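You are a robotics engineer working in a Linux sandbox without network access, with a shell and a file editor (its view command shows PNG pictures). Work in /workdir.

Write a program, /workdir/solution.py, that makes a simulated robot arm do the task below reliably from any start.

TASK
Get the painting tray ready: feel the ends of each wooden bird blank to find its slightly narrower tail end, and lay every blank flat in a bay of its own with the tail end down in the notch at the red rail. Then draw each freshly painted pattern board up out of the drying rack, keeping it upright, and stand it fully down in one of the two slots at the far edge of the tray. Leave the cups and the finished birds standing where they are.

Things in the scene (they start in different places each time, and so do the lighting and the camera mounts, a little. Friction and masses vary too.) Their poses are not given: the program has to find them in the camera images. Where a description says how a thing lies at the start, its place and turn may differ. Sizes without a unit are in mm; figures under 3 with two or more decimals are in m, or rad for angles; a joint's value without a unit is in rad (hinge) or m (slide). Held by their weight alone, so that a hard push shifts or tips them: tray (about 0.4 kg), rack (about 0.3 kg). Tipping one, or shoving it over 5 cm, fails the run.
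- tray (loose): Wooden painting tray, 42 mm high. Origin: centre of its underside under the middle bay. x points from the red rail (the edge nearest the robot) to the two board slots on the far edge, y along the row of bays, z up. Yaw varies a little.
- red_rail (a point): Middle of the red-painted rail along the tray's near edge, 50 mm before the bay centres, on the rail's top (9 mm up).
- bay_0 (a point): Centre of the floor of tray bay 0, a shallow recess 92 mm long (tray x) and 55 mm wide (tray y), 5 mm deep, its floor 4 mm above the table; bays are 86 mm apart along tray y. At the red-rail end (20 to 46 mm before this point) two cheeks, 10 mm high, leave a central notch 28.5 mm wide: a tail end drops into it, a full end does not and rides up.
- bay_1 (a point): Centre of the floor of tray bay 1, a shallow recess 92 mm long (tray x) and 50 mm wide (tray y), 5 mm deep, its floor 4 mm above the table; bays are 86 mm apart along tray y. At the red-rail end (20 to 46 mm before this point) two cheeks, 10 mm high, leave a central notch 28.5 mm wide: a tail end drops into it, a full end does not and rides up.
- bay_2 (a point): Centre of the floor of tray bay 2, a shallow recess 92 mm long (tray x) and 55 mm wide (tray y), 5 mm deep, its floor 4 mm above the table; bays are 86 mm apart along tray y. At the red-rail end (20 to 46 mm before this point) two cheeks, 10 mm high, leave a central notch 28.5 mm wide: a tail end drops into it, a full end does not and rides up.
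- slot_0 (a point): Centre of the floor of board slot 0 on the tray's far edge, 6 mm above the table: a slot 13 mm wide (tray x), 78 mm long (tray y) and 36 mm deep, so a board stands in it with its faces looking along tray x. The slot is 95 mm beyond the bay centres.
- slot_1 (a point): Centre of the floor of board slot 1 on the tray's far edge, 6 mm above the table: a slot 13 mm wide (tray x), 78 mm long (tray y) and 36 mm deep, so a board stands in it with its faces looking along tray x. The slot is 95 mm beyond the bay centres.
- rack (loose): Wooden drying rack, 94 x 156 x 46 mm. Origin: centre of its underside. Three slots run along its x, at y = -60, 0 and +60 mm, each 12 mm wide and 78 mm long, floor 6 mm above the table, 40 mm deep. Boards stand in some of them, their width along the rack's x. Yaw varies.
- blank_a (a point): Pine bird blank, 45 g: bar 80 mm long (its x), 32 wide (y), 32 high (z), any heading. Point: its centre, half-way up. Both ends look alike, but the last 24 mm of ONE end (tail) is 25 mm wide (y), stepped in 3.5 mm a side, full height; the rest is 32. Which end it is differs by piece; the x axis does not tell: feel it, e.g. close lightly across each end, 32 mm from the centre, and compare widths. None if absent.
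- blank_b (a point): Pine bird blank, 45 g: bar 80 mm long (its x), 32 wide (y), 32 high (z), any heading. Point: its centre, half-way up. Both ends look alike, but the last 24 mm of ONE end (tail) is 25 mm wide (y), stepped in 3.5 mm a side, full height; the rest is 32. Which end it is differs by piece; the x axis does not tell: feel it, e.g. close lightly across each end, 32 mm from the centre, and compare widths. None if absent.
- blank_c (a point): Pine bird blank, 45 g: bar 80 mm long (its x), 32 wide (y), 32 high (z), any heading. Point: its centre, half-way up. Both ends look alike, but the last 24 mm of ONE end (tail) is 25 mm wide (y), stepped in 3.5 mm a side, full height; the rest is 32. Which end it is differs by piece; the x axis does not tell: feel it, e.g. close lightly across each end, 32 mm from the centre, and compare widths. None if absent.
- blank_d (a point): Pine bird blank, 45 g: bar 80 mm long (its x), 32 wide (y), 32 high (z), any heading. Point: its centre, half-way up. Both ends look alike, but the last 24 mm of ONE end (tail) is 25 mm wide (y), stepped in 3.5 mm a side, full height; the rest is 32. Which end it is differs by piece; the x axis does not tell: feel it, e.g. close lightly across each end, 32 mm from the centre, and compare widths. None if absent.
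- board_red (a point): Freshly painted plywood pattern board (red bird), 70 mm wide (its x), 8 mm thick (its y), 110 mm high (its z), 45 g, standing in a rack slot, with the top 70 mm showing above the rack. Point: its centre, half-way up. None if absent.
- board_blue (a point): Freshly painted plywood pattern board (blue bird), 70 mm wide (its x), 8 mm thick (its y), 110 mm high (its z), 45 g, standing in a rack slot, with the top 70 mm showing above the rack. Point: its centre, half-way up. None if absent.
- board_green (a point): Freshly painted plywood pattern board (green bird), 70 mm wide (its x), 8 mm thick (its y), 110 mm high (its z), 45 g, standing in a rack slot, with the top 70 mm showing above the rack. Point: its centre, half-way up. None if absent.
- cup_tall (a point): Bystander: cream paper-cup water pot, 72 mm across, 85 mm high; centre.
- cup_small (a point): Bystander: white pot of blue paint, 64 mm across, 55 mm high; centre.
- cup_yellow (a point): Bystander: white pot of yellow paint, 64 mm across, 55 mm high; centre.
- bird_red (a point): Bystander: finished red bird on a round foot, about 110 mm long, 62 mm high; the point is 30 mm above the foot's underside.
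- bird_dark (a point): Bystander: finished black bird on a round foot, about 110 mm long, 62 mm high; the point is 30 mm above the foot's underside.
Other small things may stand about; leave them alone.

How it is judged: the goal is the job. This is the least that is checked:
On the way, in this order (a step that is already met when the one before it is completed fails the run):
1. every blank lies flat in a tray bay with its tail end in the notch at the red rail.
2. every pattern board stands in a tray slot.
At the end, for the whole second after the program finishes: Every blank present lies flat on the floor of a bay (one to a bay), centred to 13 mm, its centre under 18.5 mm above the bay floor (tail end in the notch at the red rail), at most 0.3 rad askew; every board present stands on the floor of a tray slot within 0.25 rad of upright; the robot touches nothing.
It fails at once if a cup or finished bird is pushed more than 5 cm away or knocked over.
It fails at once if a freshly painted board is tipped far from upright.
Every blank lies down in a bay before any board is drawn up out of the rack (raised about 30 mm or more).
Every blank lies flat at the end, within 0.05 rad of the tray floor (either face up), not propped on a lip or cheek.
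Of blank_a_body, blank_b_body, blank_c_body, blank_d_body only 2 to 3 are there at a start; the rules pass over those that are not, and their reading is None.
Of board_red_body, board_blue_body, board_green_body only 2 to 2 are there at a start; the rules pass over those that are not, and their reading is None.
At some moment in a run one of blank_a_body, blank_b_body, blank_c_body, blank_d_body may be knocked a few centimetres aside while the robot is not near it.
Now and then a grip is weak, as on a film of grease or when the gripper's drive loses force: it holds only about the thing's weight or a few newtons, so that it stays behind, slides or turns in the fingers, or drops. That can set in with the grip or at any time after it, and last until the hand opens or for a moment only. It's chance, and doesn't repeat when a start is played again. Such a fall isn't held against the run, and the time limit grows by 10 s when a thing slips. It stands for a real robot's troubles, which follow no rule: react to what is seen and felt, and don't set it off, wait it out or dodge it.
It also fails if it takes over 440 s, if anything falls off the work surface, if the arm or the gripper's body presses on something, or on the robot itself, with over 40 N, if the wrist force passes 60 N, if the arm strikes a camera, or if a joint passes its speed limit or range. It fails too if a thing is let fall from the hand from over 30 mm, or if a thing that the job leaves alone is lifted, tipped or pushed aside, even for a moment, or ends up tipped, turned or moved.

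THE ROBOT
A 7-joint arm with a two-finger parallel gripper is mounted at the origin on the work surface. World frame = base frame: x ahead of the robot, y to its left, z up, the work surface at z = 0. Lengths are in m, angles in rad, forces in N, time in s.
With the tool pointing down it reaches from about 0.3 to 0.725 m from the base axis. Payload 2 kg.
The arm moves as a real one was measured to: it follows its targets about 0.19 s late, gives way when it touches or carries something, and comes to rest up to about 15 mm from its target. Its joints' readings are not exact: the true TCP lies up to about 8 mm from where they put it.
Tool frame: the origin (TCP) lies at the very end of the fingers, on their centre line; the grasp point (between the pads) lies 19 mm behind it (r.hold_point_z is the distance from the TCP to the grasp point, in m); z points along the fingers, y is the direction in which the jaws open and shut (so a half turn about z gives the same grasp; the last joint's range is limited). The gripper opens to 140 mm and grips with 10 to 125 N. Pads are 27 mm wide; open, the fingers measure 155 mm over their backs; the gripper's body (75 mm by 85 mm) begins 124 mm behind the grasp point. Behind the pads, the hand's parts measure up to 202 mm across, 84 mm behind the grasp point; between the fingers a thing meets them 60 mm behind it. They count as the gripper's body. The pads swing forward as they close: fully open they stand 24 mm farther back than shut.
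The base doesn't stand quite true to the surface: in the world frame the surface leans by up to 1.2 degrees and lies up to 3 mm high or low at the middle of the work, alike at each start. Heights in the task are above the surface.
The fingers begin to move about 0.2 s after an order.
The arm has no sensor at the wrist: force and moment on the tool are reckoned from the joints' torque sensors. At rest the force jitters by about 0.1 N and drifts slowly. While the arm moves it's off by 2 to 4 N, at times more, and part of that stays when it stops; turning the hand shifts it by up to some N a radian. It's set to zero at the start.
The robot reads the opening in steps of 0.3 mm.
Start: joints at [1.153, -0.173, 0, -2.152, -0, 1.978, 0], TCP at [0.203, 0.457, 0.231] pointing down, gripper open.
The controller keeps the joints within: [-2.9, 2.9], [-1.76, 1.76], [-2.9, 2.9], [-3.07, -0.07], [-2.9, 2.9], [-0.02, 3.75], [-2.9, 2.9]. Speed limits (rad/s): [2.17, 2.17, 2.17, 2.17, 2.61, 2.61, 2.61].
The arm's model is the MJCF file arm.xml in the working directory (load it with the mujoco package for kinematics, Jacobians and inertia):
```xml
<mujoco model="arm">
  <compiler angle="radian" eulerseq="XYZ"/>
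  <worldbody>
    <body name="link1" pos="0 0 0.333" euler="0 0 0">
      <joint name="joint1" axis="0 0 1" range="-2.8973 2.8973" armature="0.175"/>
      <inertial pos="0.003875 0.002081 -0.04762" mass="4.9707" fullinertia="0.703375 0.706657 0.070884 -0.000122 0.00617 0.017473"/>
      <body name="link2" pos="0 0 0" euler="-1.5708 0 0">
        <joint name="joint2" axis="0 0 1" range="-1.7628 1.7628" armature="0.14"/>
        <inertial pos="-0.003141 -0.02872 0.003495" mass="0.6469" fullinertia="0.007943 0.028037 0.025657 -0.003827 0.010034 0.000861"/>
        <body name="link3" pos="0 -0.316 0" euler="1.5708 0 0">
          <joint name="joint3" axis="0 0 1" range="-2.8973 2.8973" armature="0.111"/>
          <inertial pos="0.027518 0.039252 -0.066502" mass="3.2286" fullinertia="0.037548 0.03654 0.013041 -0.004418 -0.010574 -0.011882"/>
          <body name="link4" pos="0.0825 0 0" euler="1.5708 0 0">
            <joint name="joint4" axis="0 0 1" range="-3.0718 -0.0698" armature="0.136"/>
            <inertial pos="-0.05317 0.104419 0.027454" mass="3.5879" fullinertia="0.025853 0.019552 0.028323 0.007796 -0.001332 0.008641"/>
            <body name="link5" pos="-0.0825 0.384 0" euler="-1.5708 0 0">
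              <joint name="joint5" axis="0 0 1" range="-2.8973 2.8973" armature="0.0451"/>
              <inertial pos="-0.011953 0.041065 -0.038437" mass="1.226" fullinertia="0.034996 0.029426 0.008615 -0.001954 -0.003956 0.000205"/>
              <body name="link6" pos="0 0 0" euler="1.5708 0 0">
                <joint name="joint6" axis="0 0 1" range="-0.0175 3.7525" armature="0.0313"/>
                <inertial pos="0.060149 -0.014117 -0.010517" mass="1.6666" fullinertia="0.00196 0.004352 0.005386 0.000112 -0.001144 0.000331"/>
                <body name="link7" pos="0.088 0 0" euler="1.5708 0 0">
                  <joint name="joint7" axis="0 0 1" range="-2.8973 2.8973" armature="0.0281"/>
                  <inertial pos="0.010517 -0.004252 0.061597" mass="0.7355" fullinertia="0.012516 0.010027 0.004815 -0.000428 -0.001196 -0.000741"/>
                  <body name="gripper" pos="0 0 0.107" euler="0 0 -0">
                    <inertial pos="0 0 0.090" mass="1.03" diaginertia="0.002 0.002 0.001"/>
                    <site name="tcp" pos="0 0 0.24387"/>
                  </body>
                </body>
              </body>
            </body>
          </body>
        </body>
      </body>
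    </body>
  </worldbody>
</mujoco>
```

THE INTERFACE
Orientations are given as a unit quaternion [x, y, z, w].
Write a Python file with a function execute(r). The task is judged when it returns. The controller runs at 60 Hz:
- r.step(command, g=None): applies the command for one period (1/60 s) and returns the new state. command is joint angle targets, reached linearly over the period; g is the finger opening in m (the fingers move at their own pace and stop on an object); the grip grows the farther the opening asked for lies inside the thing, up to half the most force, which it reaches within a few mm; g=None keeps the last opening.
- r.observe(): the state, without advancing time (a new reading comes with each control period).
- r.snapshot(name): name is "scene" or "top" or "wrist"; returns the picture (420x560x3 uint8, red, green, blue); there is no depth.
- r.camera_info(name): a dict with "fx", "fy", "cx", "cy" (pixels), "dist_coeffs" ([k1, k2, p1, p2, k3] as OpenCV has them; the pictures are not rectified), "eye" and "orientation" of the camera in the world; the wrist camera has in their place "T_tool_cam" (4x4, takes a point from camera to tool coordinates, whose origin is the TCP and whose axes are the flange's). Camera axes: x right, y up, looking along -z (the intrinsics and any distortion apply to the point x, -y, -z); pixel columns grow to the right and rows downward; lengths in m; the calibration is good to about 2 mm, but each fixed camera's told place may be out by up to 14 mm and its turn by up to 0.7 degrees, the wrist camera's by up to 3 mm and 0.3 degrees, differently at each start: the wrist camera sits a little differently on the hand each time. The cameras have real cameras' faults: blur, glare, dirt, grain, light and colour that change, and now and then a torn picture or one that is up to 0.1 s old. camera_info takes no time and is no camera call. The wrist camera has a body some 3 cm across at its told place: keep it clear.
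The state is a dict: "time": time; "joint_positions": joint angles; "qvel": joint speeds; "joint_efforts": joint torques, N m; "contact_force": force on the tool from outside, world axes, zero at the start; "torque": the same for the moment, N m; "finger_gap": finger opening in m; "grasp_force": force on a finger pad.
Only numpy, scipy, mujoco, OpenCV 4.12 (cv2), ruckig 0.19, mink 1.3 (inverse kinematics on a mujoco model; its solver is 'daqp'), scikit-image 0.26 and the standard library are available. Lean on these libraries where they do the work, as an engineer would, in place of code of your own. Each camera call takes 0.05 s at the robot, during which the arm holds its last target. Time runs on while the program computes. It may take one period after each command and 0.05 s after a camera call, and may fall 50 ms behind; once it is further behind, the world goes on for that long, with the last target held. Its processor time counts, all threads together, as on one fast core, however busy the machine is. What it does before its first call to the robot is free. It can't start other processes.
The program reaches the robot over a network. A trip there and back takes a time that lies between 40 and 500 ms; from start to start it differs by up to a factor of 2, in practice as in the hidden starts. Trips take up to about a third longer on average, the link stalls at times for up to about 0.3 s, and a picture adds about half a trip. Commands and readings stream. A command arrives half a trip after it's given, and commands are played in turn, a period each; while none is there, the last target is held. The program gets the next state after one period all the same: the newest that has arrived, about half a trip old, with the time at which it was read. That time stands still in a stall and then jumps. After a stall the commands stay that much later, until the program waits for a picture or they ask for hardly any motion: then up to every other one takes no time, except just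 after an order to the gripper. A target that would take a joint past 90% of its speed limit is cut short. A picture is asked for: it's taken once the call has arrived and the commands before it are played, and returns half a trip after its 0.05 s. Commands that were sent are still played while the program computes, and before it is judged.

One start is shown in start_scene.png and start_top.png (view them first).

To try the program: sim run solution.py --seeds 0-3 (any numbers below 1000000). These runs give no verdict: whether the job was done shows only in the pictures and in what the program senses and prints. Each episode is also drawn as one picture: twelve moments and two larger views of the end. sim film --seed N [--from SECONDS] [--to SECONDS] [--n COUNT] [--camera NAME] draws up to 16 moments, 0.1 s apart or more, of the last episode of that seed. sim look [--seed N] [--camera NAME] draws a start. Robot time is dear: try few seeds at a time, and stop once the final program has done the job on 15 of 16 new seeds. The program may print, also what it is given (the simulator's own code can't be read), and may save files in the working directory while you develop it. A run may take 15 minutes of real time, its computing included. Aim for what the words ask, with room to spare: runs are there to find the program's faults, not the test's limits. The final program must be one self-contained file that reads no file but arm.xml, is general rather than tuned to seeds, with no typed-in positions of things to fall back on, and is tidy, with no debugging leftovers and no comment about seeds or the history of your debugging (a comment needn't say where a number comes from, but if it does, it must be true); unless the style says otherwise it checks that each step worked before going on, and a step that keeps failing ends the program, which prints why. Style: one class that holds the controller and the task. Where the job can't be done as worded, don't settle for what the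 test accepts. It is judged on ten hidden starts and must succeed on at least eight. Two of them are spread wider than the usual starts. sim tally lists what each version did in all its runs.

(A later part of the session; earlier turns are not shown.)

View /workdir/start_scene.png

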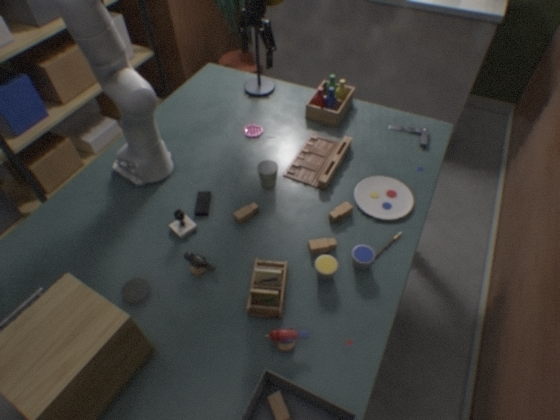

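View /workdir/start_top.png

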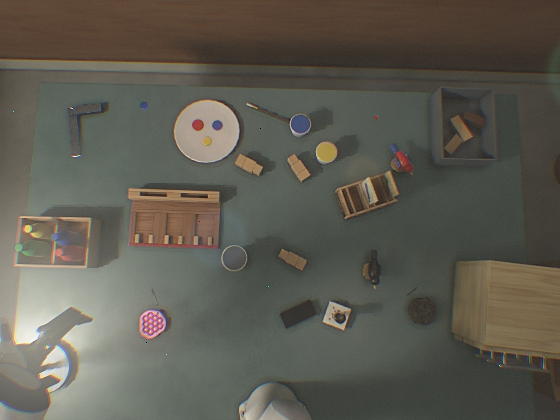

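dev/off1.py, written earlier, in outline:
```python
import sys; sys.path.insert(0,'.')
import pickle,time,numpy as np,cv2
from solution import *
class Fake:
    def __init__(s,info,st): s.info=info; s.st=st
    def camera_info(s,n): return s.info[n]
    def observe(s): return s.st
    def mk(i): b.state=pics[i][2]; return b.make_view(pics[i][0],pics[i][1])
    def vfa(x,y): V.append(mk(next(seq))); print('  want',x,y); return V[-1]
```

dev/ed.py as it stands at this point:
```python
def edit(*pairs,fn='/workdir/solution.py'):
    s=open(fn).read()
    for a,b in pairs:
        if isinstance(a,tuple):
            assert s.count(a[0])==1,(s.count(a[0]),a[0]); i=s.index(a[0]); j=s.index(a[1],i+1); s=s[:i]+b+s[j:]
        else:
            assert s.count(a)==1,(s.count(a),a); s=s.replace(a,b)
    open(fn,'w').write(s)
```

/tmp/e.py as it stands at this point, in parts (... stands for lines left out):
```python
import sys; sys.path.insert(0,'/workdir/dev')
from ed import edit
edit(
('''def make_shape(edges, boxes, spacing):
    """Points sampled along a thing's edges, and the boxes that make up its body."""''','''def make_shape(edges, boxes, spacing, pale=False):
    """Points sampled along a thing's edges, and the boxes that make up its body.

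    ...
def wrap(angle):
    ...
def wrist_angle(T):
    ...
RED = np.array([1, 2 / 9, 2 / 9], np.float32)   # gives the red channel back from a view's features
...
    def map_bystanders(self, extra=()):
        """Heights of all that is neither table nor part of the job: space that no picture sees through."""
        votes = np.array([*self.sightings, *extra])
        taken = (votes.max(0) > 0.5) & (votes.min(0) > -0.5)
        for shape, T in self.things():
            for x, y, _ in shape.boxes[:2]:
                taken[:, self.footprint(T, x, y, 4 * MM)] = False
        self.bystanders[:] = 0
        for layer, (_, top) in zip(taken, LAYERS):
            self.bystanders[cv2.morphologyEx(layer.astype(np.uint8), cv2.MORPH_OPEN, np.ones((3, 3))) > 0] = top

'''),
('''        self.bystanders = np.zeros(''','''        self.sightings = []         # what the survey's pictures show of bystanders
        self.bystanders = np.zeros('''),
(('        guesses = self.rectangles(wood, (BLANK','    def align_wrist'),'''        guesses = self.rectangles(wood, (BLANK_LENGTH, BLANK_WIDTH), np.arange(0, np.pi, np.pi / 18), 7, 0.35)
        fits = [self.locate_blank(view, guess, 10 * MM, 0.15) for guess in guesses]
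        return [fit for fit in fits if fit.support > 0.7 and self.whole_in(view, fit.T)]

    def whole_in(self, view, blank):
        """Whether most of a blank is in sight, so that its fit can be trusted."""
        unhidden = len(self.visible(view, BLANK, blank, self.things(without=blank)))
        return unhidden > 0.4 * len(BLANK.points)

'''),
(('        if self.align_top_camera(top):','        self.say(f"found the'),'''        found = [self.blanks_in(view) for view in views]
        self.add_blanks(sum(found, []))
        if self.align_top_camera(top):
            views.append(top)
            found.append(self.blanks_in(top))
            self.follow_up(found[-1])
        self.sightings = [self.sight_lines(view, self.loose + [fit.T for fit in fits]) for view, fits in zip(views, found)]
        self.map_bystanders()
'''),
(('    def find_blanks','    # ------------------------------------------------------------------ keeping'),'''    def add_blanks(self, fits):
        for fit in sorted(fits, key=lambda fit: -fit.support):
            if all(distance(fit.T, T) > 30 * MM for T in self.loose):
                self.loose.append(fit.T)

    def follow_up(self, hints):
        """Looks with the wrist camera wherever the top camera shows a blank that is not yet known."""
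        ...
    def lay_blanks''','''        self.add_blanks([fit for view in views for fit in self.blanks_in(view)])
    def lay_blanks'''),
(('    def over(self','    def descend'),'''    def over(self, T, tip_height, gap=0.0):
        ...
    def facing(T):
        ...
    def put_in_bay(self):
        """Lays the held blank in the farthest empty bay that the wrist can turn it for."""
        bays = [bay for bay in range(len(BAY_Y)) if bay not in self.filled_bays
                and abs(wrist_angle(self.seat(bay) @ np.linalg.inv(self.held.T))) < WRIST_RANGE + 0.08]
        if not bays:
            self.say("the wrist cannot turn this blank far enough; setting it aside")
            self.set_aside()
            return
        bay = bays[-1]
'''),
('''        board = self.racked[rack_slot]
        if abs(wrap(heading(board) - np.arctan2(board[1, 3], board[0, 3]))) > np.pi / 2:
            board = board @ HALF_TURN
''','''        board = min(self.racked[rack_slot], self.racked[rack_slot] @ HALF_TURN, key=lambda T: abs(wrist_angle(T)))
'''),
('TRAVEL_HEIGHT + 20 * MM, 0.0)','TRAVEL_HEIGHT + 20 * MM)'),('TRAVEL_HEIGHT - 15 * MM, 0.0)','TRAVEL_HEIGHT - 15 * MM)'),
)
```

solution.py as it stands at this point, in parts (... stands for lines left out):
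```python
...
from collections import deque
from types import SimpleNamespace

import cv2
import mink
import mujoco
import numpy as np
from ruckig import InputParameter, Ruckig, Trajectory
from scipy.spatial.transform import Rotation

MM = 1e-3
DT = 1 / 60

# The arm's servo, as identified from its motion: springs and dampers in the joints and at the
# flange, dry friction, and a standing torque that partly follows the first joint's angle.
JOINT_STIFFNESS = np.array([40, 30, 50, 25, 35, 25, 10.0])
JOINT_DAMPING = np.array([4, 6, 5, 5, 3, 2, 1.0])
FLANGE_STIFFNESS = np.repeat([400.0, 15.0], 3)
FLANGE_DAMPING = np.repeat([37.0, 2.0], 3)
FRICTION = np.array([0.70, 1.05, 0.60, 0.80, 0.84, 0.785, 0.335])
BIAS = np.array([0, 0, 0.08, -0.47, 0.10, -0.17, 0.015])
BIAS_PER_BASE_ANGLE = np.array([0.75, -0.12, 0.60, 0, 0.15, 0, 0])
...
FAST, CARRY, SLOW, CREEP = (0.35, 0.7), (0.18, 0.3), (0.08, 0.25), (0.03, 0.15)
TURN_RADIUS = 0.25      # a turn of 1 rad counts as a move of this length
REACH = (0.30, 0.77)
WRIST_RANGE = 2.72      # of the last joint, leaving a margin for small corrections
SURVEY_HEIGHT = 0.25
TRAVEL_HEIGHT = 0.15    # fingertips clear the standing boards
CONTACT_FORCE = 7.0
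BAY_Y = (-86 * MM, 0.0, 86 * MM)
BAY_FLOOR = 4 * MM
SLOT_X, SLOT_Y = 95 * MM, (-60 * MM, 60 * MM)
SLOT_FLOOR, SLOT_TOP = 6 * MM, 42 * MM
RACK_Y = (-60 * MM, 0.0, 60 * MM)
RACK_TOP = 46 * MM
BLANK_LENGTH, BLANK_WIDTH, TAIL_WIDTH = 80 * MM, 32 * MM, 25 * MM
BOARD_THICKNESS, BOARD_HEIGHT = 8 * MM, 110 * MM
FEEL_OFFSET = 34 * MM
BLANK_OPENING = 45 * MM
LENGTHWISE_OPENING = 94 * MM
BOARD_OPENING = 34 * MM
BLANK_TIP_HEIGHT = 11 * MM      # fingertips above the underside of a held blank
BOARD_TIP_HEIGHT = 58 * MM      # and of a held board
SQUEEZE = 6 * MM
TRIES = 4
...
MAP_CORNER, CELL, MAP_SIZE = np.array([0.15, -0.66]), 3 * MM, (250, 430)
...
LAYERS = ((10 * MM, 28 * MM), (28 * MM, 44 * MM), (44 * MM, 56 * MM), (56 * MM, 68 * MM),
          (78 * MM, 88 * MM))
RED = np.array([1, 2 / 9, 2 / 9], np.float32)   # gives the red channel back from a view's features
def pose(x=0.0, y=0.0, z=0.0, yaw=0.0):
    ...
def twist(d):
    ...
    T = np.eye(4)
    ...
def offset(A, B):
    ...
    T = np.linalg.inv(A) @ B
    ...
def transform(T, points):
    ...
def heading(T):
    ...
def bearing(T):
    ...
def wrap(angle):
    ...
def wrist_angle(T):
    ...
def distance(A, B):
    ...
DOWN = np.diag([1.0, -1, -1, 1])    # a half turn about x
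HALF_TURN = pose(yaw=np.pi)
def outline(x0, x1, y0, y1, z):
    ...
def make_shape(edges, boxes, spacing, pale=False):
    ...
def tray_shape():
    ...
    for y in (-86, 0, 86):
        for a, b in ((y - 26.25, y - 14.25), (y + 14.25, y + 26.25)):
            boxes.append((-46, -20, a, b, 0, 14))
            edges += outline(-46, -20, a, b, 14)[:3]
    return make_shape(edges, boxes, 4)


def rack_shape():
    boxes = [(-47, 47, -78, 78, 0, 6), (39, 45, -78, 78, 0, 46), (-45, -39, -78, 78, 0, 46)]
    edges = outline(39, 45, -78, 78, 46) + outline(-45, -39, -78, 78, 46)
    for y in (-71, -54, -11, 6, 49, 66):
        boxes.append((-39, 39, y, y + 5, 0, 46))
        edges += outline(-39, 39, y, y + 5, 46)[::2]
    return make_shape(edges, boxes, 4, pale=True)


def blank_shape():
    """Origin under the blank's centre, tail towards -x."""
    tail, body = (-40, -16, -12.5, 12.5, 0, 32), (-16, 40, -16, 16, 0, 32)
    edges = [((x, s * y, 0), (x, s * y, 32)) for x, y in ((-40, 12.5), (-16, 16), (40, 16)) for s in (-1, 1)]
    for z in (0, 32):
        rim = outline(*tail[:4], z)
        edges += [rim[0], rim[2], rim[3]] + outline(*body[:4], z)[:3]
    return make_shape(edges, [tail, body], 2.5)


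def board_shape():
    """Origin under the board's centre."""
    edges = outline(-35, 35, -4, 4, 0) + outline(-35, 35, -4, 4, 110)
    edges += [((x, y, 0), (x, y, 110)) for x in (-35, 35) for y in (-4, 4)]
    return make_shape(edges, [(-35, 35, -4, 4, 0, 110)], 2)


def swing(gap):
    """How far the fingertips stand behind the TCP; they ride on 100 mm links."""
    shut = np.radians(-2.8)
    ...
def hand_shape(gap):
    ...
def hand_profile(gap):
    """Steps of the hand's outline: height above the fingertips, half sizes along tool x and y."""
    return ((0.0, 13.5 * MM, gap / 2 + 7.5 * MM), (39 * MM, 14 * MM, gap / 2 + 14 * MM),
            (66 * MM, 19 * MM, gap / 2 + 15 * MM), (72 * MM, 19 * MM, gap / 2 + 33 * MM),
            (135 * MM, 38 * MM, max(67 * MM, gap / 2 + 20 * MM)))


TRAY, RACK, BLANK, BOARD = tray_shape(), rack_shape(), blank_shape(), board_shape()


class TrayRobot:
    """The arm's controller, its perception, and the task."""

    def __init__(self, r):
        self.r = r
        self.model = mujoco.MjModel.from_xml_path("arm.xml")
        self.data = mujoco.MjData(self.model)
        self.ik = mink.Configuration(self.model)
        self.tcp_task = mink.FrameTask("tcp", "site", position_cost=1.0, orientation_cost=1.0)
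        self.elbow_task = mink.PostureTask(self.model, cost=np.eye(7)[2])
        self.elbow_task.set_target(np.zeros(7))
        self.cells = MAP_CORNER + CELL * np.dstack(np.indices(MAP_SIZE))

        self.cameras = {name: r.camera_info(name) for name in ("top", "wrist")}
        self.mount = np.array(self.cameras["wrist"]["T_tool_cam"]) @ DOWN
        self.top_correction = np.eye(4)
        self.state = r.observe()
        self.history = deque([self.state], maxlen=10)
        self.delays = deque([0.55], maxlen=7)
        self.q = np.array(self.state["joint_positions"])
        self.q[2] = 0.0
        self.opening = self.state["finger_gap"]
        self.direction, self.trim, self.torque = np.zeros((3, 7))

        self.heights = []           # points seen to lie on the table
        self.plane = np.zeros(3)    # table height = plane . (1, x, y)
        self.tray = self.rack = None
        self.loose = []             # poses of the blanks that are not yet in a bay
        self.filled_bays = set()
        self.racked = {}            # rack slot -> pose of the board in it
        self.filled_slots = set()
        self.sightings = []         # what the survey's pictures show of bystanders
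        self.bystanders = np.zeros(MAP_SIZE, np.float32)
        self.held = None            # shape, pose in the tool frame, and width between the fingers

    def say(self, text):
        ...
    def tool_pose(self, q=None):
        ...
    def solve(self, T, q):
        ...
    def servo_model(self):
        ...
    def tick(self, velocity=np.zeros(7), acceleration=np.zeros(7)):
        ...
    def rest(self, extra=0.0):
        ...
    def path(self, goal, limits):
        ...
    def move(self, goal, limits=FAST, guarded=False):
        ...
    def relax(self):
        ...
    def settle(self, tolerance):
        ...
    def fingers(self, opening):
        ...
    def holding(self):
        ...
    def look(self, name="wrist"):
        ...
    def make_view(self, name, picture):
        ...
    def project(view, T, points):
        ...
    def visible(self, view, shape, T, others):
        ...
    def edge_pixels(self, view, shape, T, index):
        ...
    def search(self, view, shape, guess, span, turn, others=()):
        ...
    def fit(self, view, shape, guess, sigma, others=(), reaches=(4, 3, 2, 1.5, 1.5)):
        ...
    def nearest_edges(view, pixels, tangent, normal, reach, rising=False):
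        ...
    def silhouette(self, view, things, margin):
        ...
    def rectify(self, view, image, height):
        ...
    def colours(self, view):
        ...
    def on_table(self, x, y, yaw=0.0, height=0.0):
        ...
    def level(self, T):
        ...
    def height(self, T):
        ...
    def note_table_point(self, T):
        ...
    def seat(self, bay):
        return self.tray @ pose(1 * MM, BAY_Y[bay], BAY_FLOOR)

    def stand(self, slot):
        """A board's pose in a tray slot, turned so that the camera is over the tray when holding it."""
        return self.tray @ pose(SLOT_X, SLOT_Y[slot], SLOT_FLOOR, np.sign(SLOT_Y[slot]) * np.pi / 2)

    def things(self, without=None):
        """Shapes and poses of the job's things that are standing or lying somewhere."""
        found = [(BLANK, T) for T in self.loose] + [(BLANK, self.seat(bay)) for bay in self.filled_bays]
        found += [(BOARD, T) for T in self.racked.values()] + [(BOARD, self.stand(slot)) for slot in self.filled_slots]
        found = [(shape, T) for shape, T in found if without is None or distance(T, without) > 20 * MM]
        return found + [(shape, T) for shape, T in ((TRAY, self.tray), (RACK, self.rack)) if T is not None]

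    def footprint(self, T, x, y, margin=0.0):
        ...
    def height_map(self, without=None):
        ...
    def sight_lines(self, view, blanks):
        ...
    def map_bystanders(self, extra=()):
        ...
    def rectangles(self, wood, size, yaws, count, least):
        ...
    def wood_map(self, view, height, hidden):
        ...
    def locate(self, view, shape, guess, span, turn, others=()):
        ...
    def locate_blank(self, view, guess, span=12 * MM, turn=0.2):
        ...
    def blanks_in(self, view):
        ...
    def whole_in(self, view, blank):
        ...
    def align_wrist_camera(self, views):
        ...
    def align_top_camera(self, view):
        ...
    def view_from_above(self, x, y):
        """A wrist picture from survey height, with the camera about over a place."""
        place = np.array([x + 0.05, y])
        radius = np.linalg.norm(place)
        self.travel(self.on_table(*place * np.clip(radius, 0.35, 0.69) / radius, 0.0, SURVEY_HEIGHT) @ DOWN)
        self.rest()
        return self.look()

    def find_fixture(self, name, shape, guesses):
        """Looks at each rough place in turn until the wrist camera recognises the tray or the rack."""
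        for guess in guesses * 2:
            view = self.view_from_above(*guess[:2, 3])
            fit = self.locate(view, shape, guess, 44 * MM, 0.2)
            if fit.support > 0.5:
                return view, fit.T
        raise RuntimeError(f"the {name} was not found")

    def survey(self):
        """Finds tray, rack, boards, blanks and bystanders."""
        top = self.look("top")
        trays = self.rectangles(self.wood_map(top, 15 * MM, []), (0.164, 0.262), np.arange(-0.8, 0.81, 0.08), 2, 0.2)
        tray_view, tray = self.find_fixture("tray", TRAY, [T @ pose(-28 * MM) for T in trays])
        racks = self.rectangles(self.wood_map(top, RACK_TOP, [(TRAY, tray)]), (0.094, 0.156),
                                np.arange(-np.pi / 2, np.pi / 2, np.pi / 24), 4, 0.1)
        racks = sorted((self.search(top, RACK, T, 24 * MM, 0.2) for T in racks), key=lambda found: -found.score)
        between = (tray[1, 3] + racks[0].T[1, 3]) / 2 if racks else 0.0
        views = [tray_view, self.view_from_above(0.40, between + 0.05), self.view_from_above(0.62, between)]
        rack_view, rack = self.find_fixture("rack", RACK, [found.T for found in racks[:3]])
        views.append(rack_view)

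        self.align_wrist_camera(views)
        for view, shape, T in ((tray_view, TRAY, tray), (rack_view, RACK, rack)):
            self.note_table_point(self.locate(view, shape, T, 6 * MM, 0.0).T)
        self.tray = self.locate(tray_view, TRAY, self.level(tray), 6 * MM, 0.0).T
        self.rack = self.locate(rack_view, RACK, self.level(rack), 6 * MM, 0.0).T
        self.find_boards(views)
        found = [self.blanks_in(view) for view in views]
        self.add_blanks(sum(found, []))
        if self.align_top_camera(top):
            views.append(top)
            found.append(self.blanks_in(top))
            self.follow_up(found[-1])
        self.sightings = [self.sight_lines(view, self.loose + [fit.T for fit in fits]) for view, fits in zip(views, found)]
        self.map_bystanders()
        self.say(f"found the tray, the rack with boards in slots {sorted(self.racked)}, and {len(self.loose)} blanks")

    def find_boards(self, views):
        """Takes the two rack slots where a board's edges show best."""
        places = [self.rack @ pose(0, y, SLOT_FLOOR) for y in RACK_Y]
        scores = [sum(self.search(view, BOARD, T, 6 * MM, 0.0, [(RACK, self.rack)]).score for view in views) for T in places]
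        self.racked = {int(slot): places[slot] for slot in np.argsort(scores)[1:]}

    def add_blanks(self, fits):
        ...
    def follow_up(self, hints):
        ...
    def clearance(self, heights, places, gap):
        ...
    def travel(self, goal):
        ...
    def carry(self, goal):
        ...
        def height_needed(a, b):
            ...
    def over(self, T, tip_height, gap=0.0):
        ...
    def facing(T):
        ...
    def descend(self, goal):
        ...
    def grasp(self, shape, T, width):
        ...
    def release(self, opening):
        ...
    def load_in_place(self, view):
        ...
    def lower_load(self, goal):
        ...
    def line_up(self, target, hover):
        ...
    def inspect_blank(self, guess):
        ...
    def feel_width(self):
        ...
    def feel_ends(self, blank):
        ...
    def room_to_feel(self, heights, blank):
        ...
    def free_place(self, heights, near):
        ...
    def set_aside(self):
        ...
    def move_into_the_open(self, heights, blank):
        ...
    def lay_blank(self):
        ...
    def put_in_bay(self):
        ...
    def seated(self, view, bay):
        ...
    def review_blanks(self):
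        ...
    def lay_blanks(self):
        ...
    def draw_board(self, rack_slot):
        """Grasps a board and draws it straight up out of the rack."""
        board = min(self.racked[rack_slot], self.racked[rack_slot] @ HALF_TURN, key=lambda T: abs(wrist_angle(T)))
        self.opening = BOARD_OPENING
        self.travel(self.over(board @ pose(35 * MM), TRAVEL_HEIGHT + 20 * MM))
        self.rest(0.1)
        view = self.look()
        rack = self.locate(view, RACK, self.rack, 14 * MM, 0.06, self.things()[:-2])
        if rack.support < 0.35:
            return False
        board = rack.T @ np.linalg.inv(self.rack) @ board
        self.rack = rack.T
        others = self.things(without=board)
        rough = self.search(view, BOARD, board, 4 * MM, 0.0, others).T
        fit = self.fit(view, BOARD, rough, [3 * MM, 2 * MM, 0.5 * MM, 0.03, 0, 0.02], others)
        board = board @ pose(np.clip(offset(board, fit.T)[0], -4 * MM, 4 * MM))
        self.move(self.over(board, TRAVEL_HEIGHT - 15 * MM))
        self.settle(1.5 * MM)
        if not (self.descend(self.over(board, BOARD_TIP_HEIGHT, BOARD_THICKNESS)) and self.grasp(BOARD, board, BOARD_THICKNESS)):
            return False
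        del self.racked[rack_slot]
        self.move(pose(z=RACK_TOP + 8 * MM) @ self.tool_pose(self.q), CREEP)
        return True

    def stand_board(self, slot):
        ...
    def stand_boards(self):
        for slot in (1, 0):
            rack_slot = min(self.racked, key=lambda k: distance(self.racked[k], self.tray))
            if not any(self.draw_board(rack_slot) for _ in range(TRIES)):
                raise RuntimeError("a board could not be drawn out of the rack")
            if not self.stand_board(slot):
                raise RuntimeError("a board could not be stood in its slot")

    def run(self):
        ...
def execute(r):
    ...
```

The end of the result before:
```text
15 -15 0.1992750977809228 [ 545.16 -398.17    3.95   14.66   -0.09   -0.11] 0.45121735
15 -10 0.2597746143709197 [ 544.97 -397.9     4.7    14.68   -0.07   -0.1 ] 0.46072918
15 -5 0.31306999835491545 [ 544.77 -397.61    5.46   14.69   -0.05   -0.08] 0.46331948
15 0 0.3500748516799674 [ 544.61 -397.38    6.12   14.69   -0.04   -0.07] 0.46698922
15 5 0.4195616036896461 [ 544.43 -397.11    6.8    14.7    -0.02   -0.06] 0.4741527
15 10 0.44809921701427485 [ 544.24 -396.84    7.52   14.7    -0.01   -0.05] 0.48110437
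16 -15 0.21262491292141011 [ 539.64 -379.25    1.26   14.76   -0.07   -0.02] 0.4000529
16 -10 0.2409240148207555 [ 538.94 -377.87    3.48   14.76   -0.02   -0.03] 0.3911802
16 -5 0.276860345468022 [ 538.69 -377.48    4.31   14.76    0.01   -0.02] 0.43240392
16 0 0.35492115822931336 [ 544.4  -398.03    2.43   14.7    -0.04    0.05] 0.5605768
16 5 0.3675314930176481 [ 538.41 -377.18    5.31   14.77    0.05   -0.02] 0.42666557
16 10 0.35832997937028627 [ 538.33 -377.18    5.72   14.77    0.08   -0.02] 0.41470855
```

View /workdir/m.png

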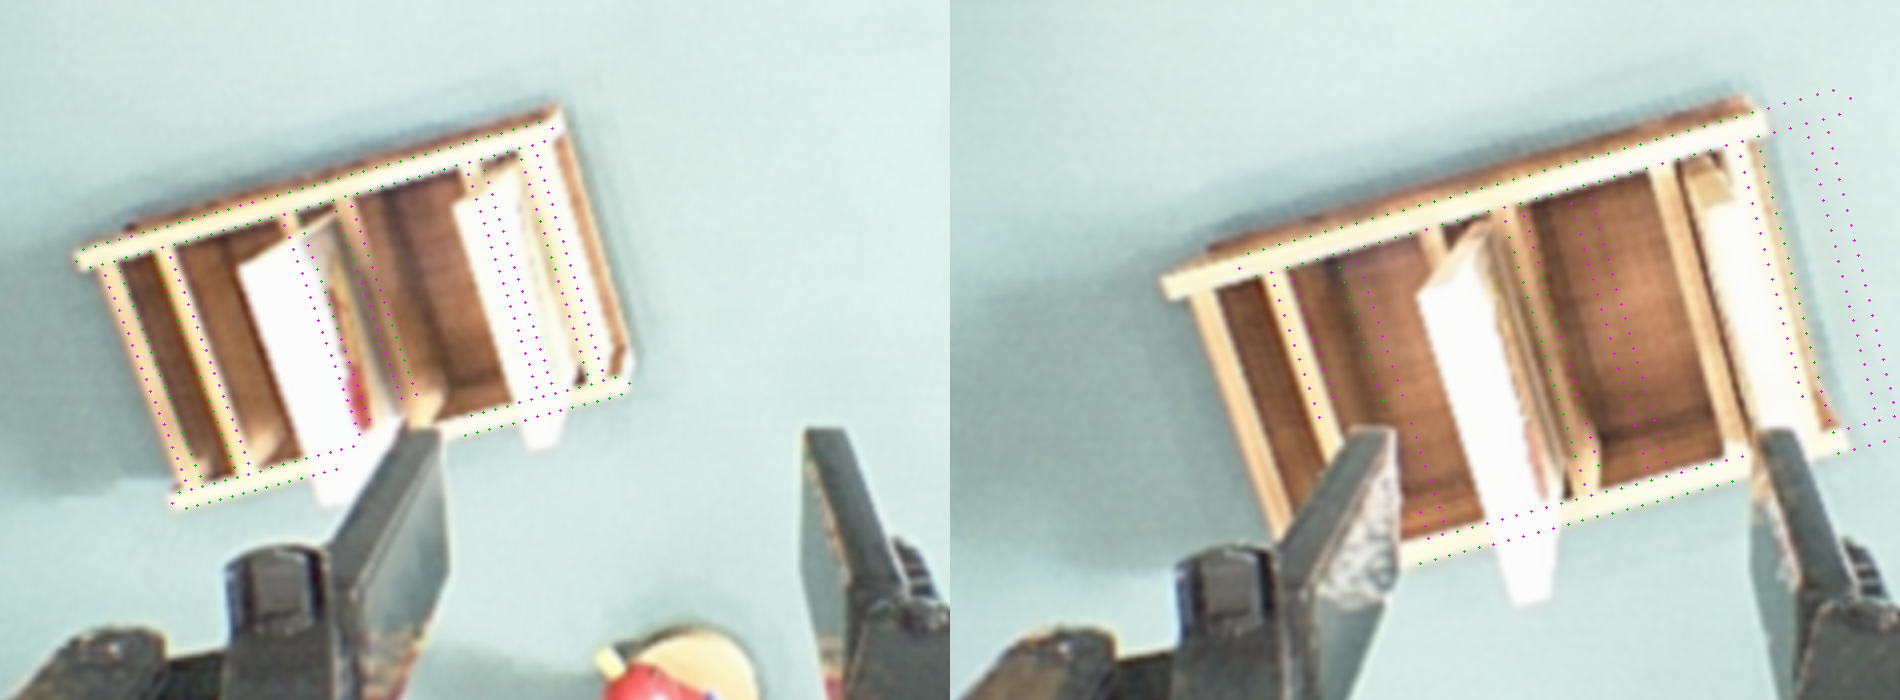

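```bash
cd /workdir; cat > dev/off3.py <<'E'
import sys; sys.path.insert(0,'dev')
from off1 import *
def rk(empty,w=5,r=6,L=78):
    boxes = [(-47, 47, -78, 78, 0, 6), (39, 39+r, -78, 78, 0, 46), (-39-r, -39, -78, 78, 0, 46)]
    edges = outline(39, 39+r, -L, L, 46) + outline(-39-r, -39, -L, L, 46)
    for k,c in enumerate((-60,0,60)):
        for y in (c-6-w,c+6):
            boxes.append((-39, 39, y, y + w, 0, 46)); edges += outline(-39, 39, y, y + w, 46)[::2]
        if k!=empty: boxes.append((-35,35,c-4,c+4,6,116)); edges+=outline(-35,35,c-4,c+4,116)
    return make_shape(edges, boxes, 4, pale=True)
D=[]
for fn,idx,T0,e in(('p1',(15,16),pose(.545,-.39,.004,.26),0),('p2',(9,10),pose(.55,-.26,.004,.41),2),('p3',(4,5),pose(.533,-.284,.004,.18),0)):
  log,pics,info=pickle.load(open(f'data/{fn}.pkl','rb')); b=TrayRobot(Fake(info,log[0][1]))
  for i in idx:
    b.state=pics[i][2]; v=b.make_view(pics[i][0],pics[i][1]); D.append((b,v,T0,e))
    for e2 in range(3):
        sh=rk(e2,6,6); s=b.search(v,sh,T0,.044,.2); f=b.fit(v,sh,s.T,[5 * MM, 5 * MM, 4 * MM, 0.004, 0.004, 0.05]); print(fn,i,e2==e,'%.2f'%s.score,show(f.T),'%.2f'%f.support)
for w,r,L in((5,6,78),(6,6,78),(5.5,6,78),(6,7,78),(6,6.5,78),(6,8,78),(6,6,77)):
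    print(w,r,L,[(round(float(f.support),2),round(float(f.T[2,3]*1000),1)) for b,v,T0,e in D for f in[b.locate(v,rk(e,w,r,L),T0,.012,.05)]])
E
python dev/off3.py
```

```text
p1 15 True 0.51 [ 544.61 -397.31    6.25   14.66   -0.11   -0.11] 0.69
p1 15 False 0.43 [ 544.64 -397.26    5.75   14.71   -0.05    0.01] 0.56
p1 15 False 0.42 [ 544.57 -397.08    6.04   14.7    -0.06   -0.07] 0.54
p1 16 True 0.45 [ 544.38 -397.68    1.98   14.69   -0.1    -0.14] 0.70
p1 16 False 0.37 [ 544.47 -397.42    1.01   14.73   -0.01    0.28] 0.61
p1 16 False 0.40 [ 544.4  -397.29    1.15   14.67   -0.1    -0.16] 0.69
p2 9 False 0.58 [ 550.   -266.35    2.17   23.44   -0.27   -0.43] 0.83
p2 9 False 0.57 [ 550.19 -266.11    0.72   23.46   -0.32   -0.41] 0.80
p2 9 True 0.68 [ 549.95 -265.92    1.67   23.47   -0.32   -0.39] 0.97
p2 10 False 0.55 [ 546.53 -264.44    0.44   23.47   -0.2    -0.3 ] 0.80
p2 10 False 0.51 [ 546.49 -264.36   -0.49   23.46   -0.16   -0.27] 0.80
p2 10 True 0.70 [ 546.36 -264.07    0.63   23.5    -0.18   -0.2 ] 0.89
p3 4 True 0.66 [ 535.87 -285.09    1.22   10.47   -0.07   -0.1 ] 0.96
p3 4 False 0.61 [ 535.93 -284.85   -0.25   10.46   -0.09   -0.14] 0.86
p3 4 False 0.55 [ 535.88 -284.69    0.05   10.43   -0.04    0.04] 0.80
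p3 5 True 0.58 [ 535.89 -284.53    1.02   10.56   -0.02   -0.1 ] 0.92
p3 5 False 0.51 [ 535.91 -284.22    0.14   10.57   -0.05   -0.04] 0.81
p3 5 False 0.44 [ 535.93 -284.22   -0.05   10.54   -0.03    0.04] 0.74
5 6 78 [(0.58, 6.2), (0.57, 1.7), (0.72, 1.5), (0.67, 0.7), (0.73, 1.2), (0.7, 1.0)]
6 6 78 [(0.69, 6.3), (0.7, 2.0), (0.97, 1.7), (0.89, 0.6), (0.96, 1.2), (0.92, 1.0)]
5.5 6 78 [(0.65, 6.3), (0.61, 1.7), (0.84, 1.7), (0.78, 0.6), (0.84, 1.3), (0.76, 1.1)]
6 7 78 [(0.69, 3.6), (0.66, -0.4), (0.96, -0.2), (0.87, -1.0), (0.94, -0.6), (0.86, -0.4)]
6 6.5 78 [(0.7, 4.7), (0.7, 1.2), (0.97, 0.6), (0.9, -0.5), (0.96, 0.0), (0.92, -0.1)]
6 8 78 [(0.57, 3.2), (0.66, 0.5), (0.86, -0.3), (0.7, -0.2), (0.78, -0.2), (0.75, 0.3)]
6 6 77 [(0.69, 6.2), (0.69, 2.0), (0.95, 1.8), (0.87, 0.7), (0.95, 1.3), (0.91, 1.1)]
```

```bash
cd /workdir; cat > /tmp/e.py <<'E'
import sys; sys.path.insert(0,'/workdir/dev')
from ed import edit
edit(
(('def rack_shape','def blank_shape'),'''def rack_shape(boards=()):
    """The rack, with boards standing in the given slots."""
    boxes = [(-47, 47, -78, 78, 0, 6), (39, 45, -78, 78, 0, 46), (-45, -39, -78, 78, 0, 46)]
    edges = outline(39, 45, -78, 78, 46) + outline(-45, -39, -78, 78, 46)
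    for slot, y in enumerate((-60, 0, 60)):
        for wall in (y - 12, y + 6):
            boxes.append((-39, 39, wall, wall + 6, 0, 46))
            edges += outline(-39, 39, wall, wall + 6, 46)[::2]
        if slot in boards:
            boxes.append((-35, 35, y - 4, y + 4, 6, 116))
            edges += outline(-35, 35, y - 4, y + 4, 116)
    return make_shape(edges, boxes, 4, pale=True)


'''),
('board_shape()\n\n\nclass','board_shape()\nFULL_RACKS = {boards: rack_shape(boards) for boards in ((0, 1), (0, 2), (1, 2))}\n\n\nclass'),
(('    def find_fixture','    def survey'),'''    def find_fixture(self, name, shapes, guesses):
        """Looks at each rough place in turn until the wrist camera recognises the tray or the rack."""
        for guess in guesses * 2:
            view = self.view_from_above(*guess[:2, 3])
            fit = max((self.locate(view, shape, guess, 44 * MM, 0.2) for shape in shapes), key=lambda f: f.support)
            if fit.support > 0.55:
                return view, fit.T
        raise RuntimeError(f"the {name} was not found")

'''),
('"tray", TRAY, [','"tray", [TRAY], ['),('"rack", RACK, [','"rack", FULL_RACKS.values(), ['),
(('        for view, shape, T in ((tray_view','        found = [self.blanks_in'),'''        boards = self.find_boards(views, rack)
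        for view, shape, T in ((tray_view, TRAY, tray), (rack_view, FULL_RACKS[boards], rack)):
            self.note_table_point(self.locate(view, shape, T, 6 * MM, 0.0).T)
        self.tray = self.locate(tray_view, TRAY, self.level(tray), 6 * MM, 0.0).T
        self.rack = self.locate(rack_view, FULL_RACKS[boards], self.level(rack), 6 * MM, 0.0).T
        self.racked = set(boards)
'''),
(('    def find_boards','    def add_blanks'),'''    def find_boards(self, views, rack):
        """The pair of rack slots with boards in them that explains the pictures best."""
        outlines = [sum(self.search(view, BOARD, rack @ pose(0, y, SLOT_FLOOR), 8 * MM, 0.0, [(RACK, rack)]).score
                        for view in views) for y in RACK_Y]

        def evidence(boards):
            tops = sum(self.search(view, FULL_RACKS[boards], rack, 8 * MM, 0.0).score for view in views)
            return tops + 0.5 * sum(outlines[slot] for slot in boards)

        return max(FULL_RACKS, key=evidence)

'''),
('self.racked = {}            # rack slot -> pose of the board in it','self.racked = set()         # rack slots with a board in them'),
('''    def things(self, without''','''    def in_rack(self, slot):
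        return self.rack @ pose(0, RACK_Y[slot], SLOT_FLOOR)

    def things(self, without'''),
('[(BOARD, T) for T in self.racked.values()] + [(BOARD','[(BOARD, self.in_rack(slot)) for slot in self.racked]\n        found += [(BOARD'),
('min(self.racked[rack_slot], self.racked[rack_slot] @ HALF_TURN,','min(self.in_rack(rack_slot), self.in_rack(rack_slot) @ HALF_TURN,'),
('self.locate(view, RACK, self.rack, 14 * MM, 0.06, self.things()[:-2])','self.locate(view, rack_shape(self.racked), self.rack, 10 * MM, 0.04)'),
('del self.racked[rack_slot]','self.racked.remove(rack_slot)'),
('distance(self.racked[k], self.tray)','distance(self.in_rack(k), self.tray)'),
)
E
python /tmp/e.py; python dev/off1.py
```

View /workdir/m.png

```text
  want 0.4523576360654824 0.26846090978519893
  want 0.4 -0.010764304480635437
  want 0.62 -0.06076430448063544
  want 0.540794805129114 -0.3913211648002247
  want 0.6981417274091792 -0.13813155678364916
  want 0.40505232473107766 0.5986080017078285
  29.9 s  found the tray, the rack with boards in slots [1, 2], and 2 blanks
4.082355499267578 [ 6.93 -0.48  3.44] [450.04 270.43   7.73  -7.82  -0.09   0.23] [ 543.72 -396.33    5.87   14.69   -0.08    0.01] [ 2.31 -5.66  8.3   0.12  0.   -0.  ] [array([450.46, -56.8 ,   3.25, 159.02,   0.03,   0.15]), array([584.19, -23.26,   5.63,  26.93,  -0.03,   0.19])]
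    []
    [([584.0, -23.0, 6.0, 27.0], 0.82), ([450.0, -57.0, 3.0, 159.0], 0.82)]
    []
    [([576.0, -30.0, 9.0, 28.0], 0.81)]
    [([576.0, -30.0, 9.0, 28.0], 0.81)]
    [([576.0, -30.0, 9.0, 28.0], 0.81)]
    [([448.0, -55.0, 7.0, 159.0], 1.0), ([584.0, -22.0, 7.0, 24.0], 0.98), ([698.0, -138.0, 8.0, 4.0], 0.92), ([405.0, 599.0, 10.0, 84.0], 0.82)]
[np.float64(-0.01848799748390746), np.float64(0.05)]
  want 0.4493576360654824 0.24753909021480114
  want 0.4 0.045009829522635936
  want 0.62 -0.004990170477364067
  want 0.5366745933886735 -0.23647342846038272
  want 0.687399815806585 -0.10512134191377255
  44.7 s  found the tray, the rack with boards in slots [0, 1], and 3 blanks
3.6505093574523926 [ 4.4  -1.78 10.  ] [461.66 229.82   6.14   8.21  -0.08   0.45] [ 549.28 -262.19    0.09   23.51   -0.34   -0.11] [ 13.62 -14.54  17.75  -0.81   0.    -0.  ] [array([ 644.85,  -49.52,   -0.29, -102.81,   -0.03,    0.52]), array([428.59,  23.35,  -2.19,  26.5 ,   0.17,   0.52]), array([ 426.06, -200.46,   -2.69, -123.97,    0.05,    0.62])]
    [([433.0, 26.0, -0.0, 26.0], 0.87)]
    [([645.0, -50.0, -0.0, -103.0], 0.99), ([429.0, 23.0, -2.0, 26.0], 0.96), ([431.0, -199.0, -0.0, -124.0], 0.91)]
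    []
    [([426.0, -200.0, -3.0, -124.0], 0.93), ([638.0, -51.0, 0.0, -103.0], 0.8)]
    [([426.0, -200.0, -3.0, -124.0], 0.93), ([638.0, -51.0, 0.0, -103.0], 0.8)]
    [([428.0, 25.0, 4.0, 25.0], 1.0), ([426.0, -199.0, 2.0, -125.0], 0.81), ([687.0, -105.0, 3.0, -104.0], 0.81), ([407.0, 596.0, 12.0, -89.0], 0.71)]
[np.float64(0.02617189059597306), np.float64(0.007999887008960906), np.float64(0.01100280664623459)]
  want 0.40135763606548247 0.31946090978519887
  want 0.4 0.07102344976440593
  want 0.62 0.021023449764405927
  want 0.5141216178673279 -0.2758942322112122
  16.9 s  found the tray, the rack with boards in slots [1, 2], and 3 blanks
2.9572789669036865 [ 2.91 -1.03  5.54] [421.39 318.22   4.08  -7.74  -0.33   0.68] [ 533.97 -284.62    0.93   10.46   -0.04    0.03] [20.4  -0.44 14.28 -0.6   0.   -0.  ] [array([466.61,  73.39,   0.19,  93.16,  -0.05,   0.25]), array([ 510.26, -160.64,    1.73,    7.82,    0.04,    0.41]), array([587.26, -78.45,   2.56, 161.86,  -0.02,   0.43])]
    [([467.0, 73.0, 0.0, 93.0], 1.0), ([596.0, -74.0, 2.0, 161.0], 0.89)]
    [([463.0, 72.0, -4.0, 93.0], 0.89), ([592.0, -75.0, 4.0, 160.0], 0.9), ([516.0, -159.0, -2.0, 7.0], 0.93)]
    []
    [([510.0, -161.0, 2.0, 8.0], 0.99), ([587.0, -78.0, 3.0, 162.0], 0.99)]
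    [([463.0, 73.0, 3.0, 91.0], 0.94), ([593.0, -80.0, 3.0, 159.0], 0.93), ([512.0, -160.0, 3.0, 7.0], 0.79)]
[np.float64(0.02428064206984286), np.float64(0.004559682692593131), np.float64(-0.017605418640154098)]
```

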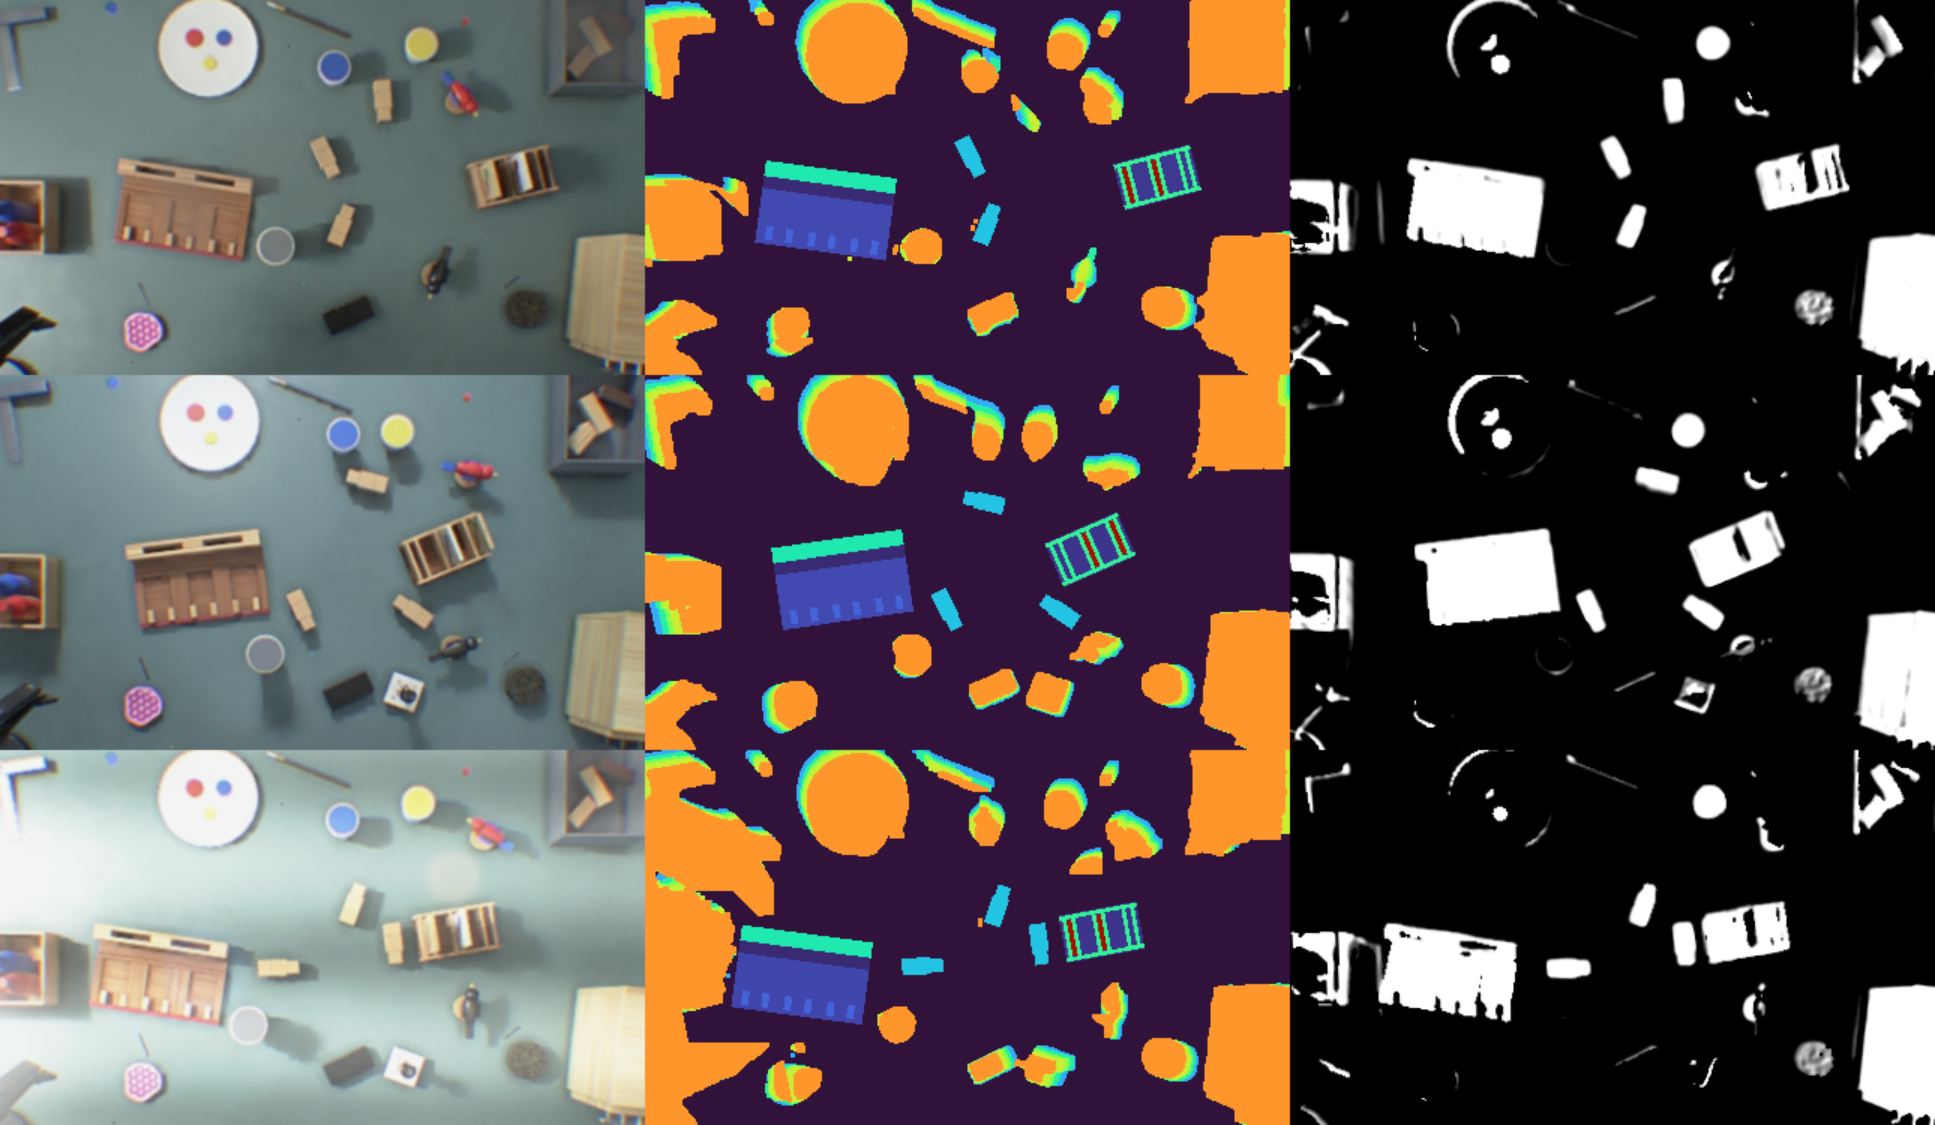

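```bash
cd /workdir; cat > /tmp/e.py <<'E'
import sys; sys.path.insert(0,'/workdir/dev')
from ed import edit
edit(
('''np.ones((3, 3))) > 0] = top
''','''np.ones((3, 3))) > 0] = top
        self.bystanders *= remove_small_objects(self.bystanders > 0, 40)
'''),
('import Rotation\n','import Rotation\nfrom skimage.morphology import remove_small_objects\n'),
('''        guesses = self.rectangles(wood, (BLANK''','''        low, high = sorted((self.rack[1, 3], self.tray[1, 3]))
        guesses = self.rectangles(wood, (BLANK'''),
('for guess in guesses]\n        return [fit','for guess in guesses if low - 0.15 < guess[1, 3] < high + 0.19]\n        return [fit'),
)
E
python /tmp/e.py; time sim run dev/rec.py --seeds 1
```

```text
seed 1: ran (341.01 s, 8.82 s of it while the program computed)
  peaks (forces smoothed over 0.04 s; joint_speed as a share of its limit): {'wrist_N': 8.37, 'joint_speed': 0.53}
  printed:
    <string>:601: FutureWarning: Parameter `min_size` is deprecated since version 0.26.0 and will be removed in 2.0.0 (or later). To avoid this warning, please use the parameter `max_size` instead. For more details, see the documentation of `remove_small_objects`. Note that the new threshold removes objects smaller than **or equal to** its value, while the previous parameter only removed smaller ones.
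      12.7 s  found the tray, the rack with boards in slots [0, 1], and 3 blanks
      32.5 s  the ends feel 24.1 and 31.3 mm wide
      36.8 s  the fingers closed to 29.4 mm, not 32 mm
      52.8 s  the ends feel 24.1 and 31.3 mm wide
      57.1 s  the fingers closed to 29.4 mm, not 32 mm
      73.1 s  the ends feel 24.1 and 31.3 mm wide
      77.5 s  the fingers closed to 29.4 mm, not 32 mm
      95.1 s  the ends feel 24.6 and 31.5 mm wide
      99.7 s  the fingers closed to 29.4 mm, not 32 mm
     117.0 s  the ends feel 24.1 and 31.3 mm wide
     121.5 s  the fingers closed to 29.4 mm, not 32 mm
     139.0 s  the ends feel 24.1 and 31.3 mm wide
     142.1 s  the fingers closed to 29.4 mm, not 32 mm
     159.2 s  the ends feel 24.1 and 31.3 mm wide
     162.4 s  the fingers closed to 29.4 mm, not 32 mm
     179.9 s  the ends feel 24.1 and 31.3 mm wide
     183.0 s  the fingers closed to 29.4 mm, not 32 mm
     200.2 s  the ends feel 24.1 and 31.3 mm wide
     203.7 s  the fingers closed to 29.4 mm, not 32 mm
     221.0 s  the ends feel 24.1 and 31.3 mm wide
     224.1 s  the fingers closed to 29.4 mm, not 32 mm
     246.6 s  the ends feel 24.4 and 31.3 mm wide
     250.0 s  the fingers closed to 29.4 mm, not 32 mm
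     268.7 s  the ends feel 24.4 and 31.3 mm wide
     272.2 s  the fingers closed to 29.4 mm, not 32 mm
     291.2 s  the ends feel 24.4 and 31.3 mm wide
     294.4 s  the fingers closed to 29.4 mm, not 32 mm
     313.1 s  the ends feel 24.4 and 31.3 mm wide
     316.5 s  the fingers closed to 29.4 mm, not 32 mm
     335.1 s  the ends feel 24.4 and 31.3 mm wide
     338.4 s  the fingers closed to 29.4 mm, not 32 mm
     339.3 s  stopped: only 0 blanks could be laid in bays
    data/run_922268527.pkl
seed 1 drawn, picture: /workdir/pics/film_5_1.png
1 run

real	6m38.578s
user	0m0.037s
sys	0m0.000s
```

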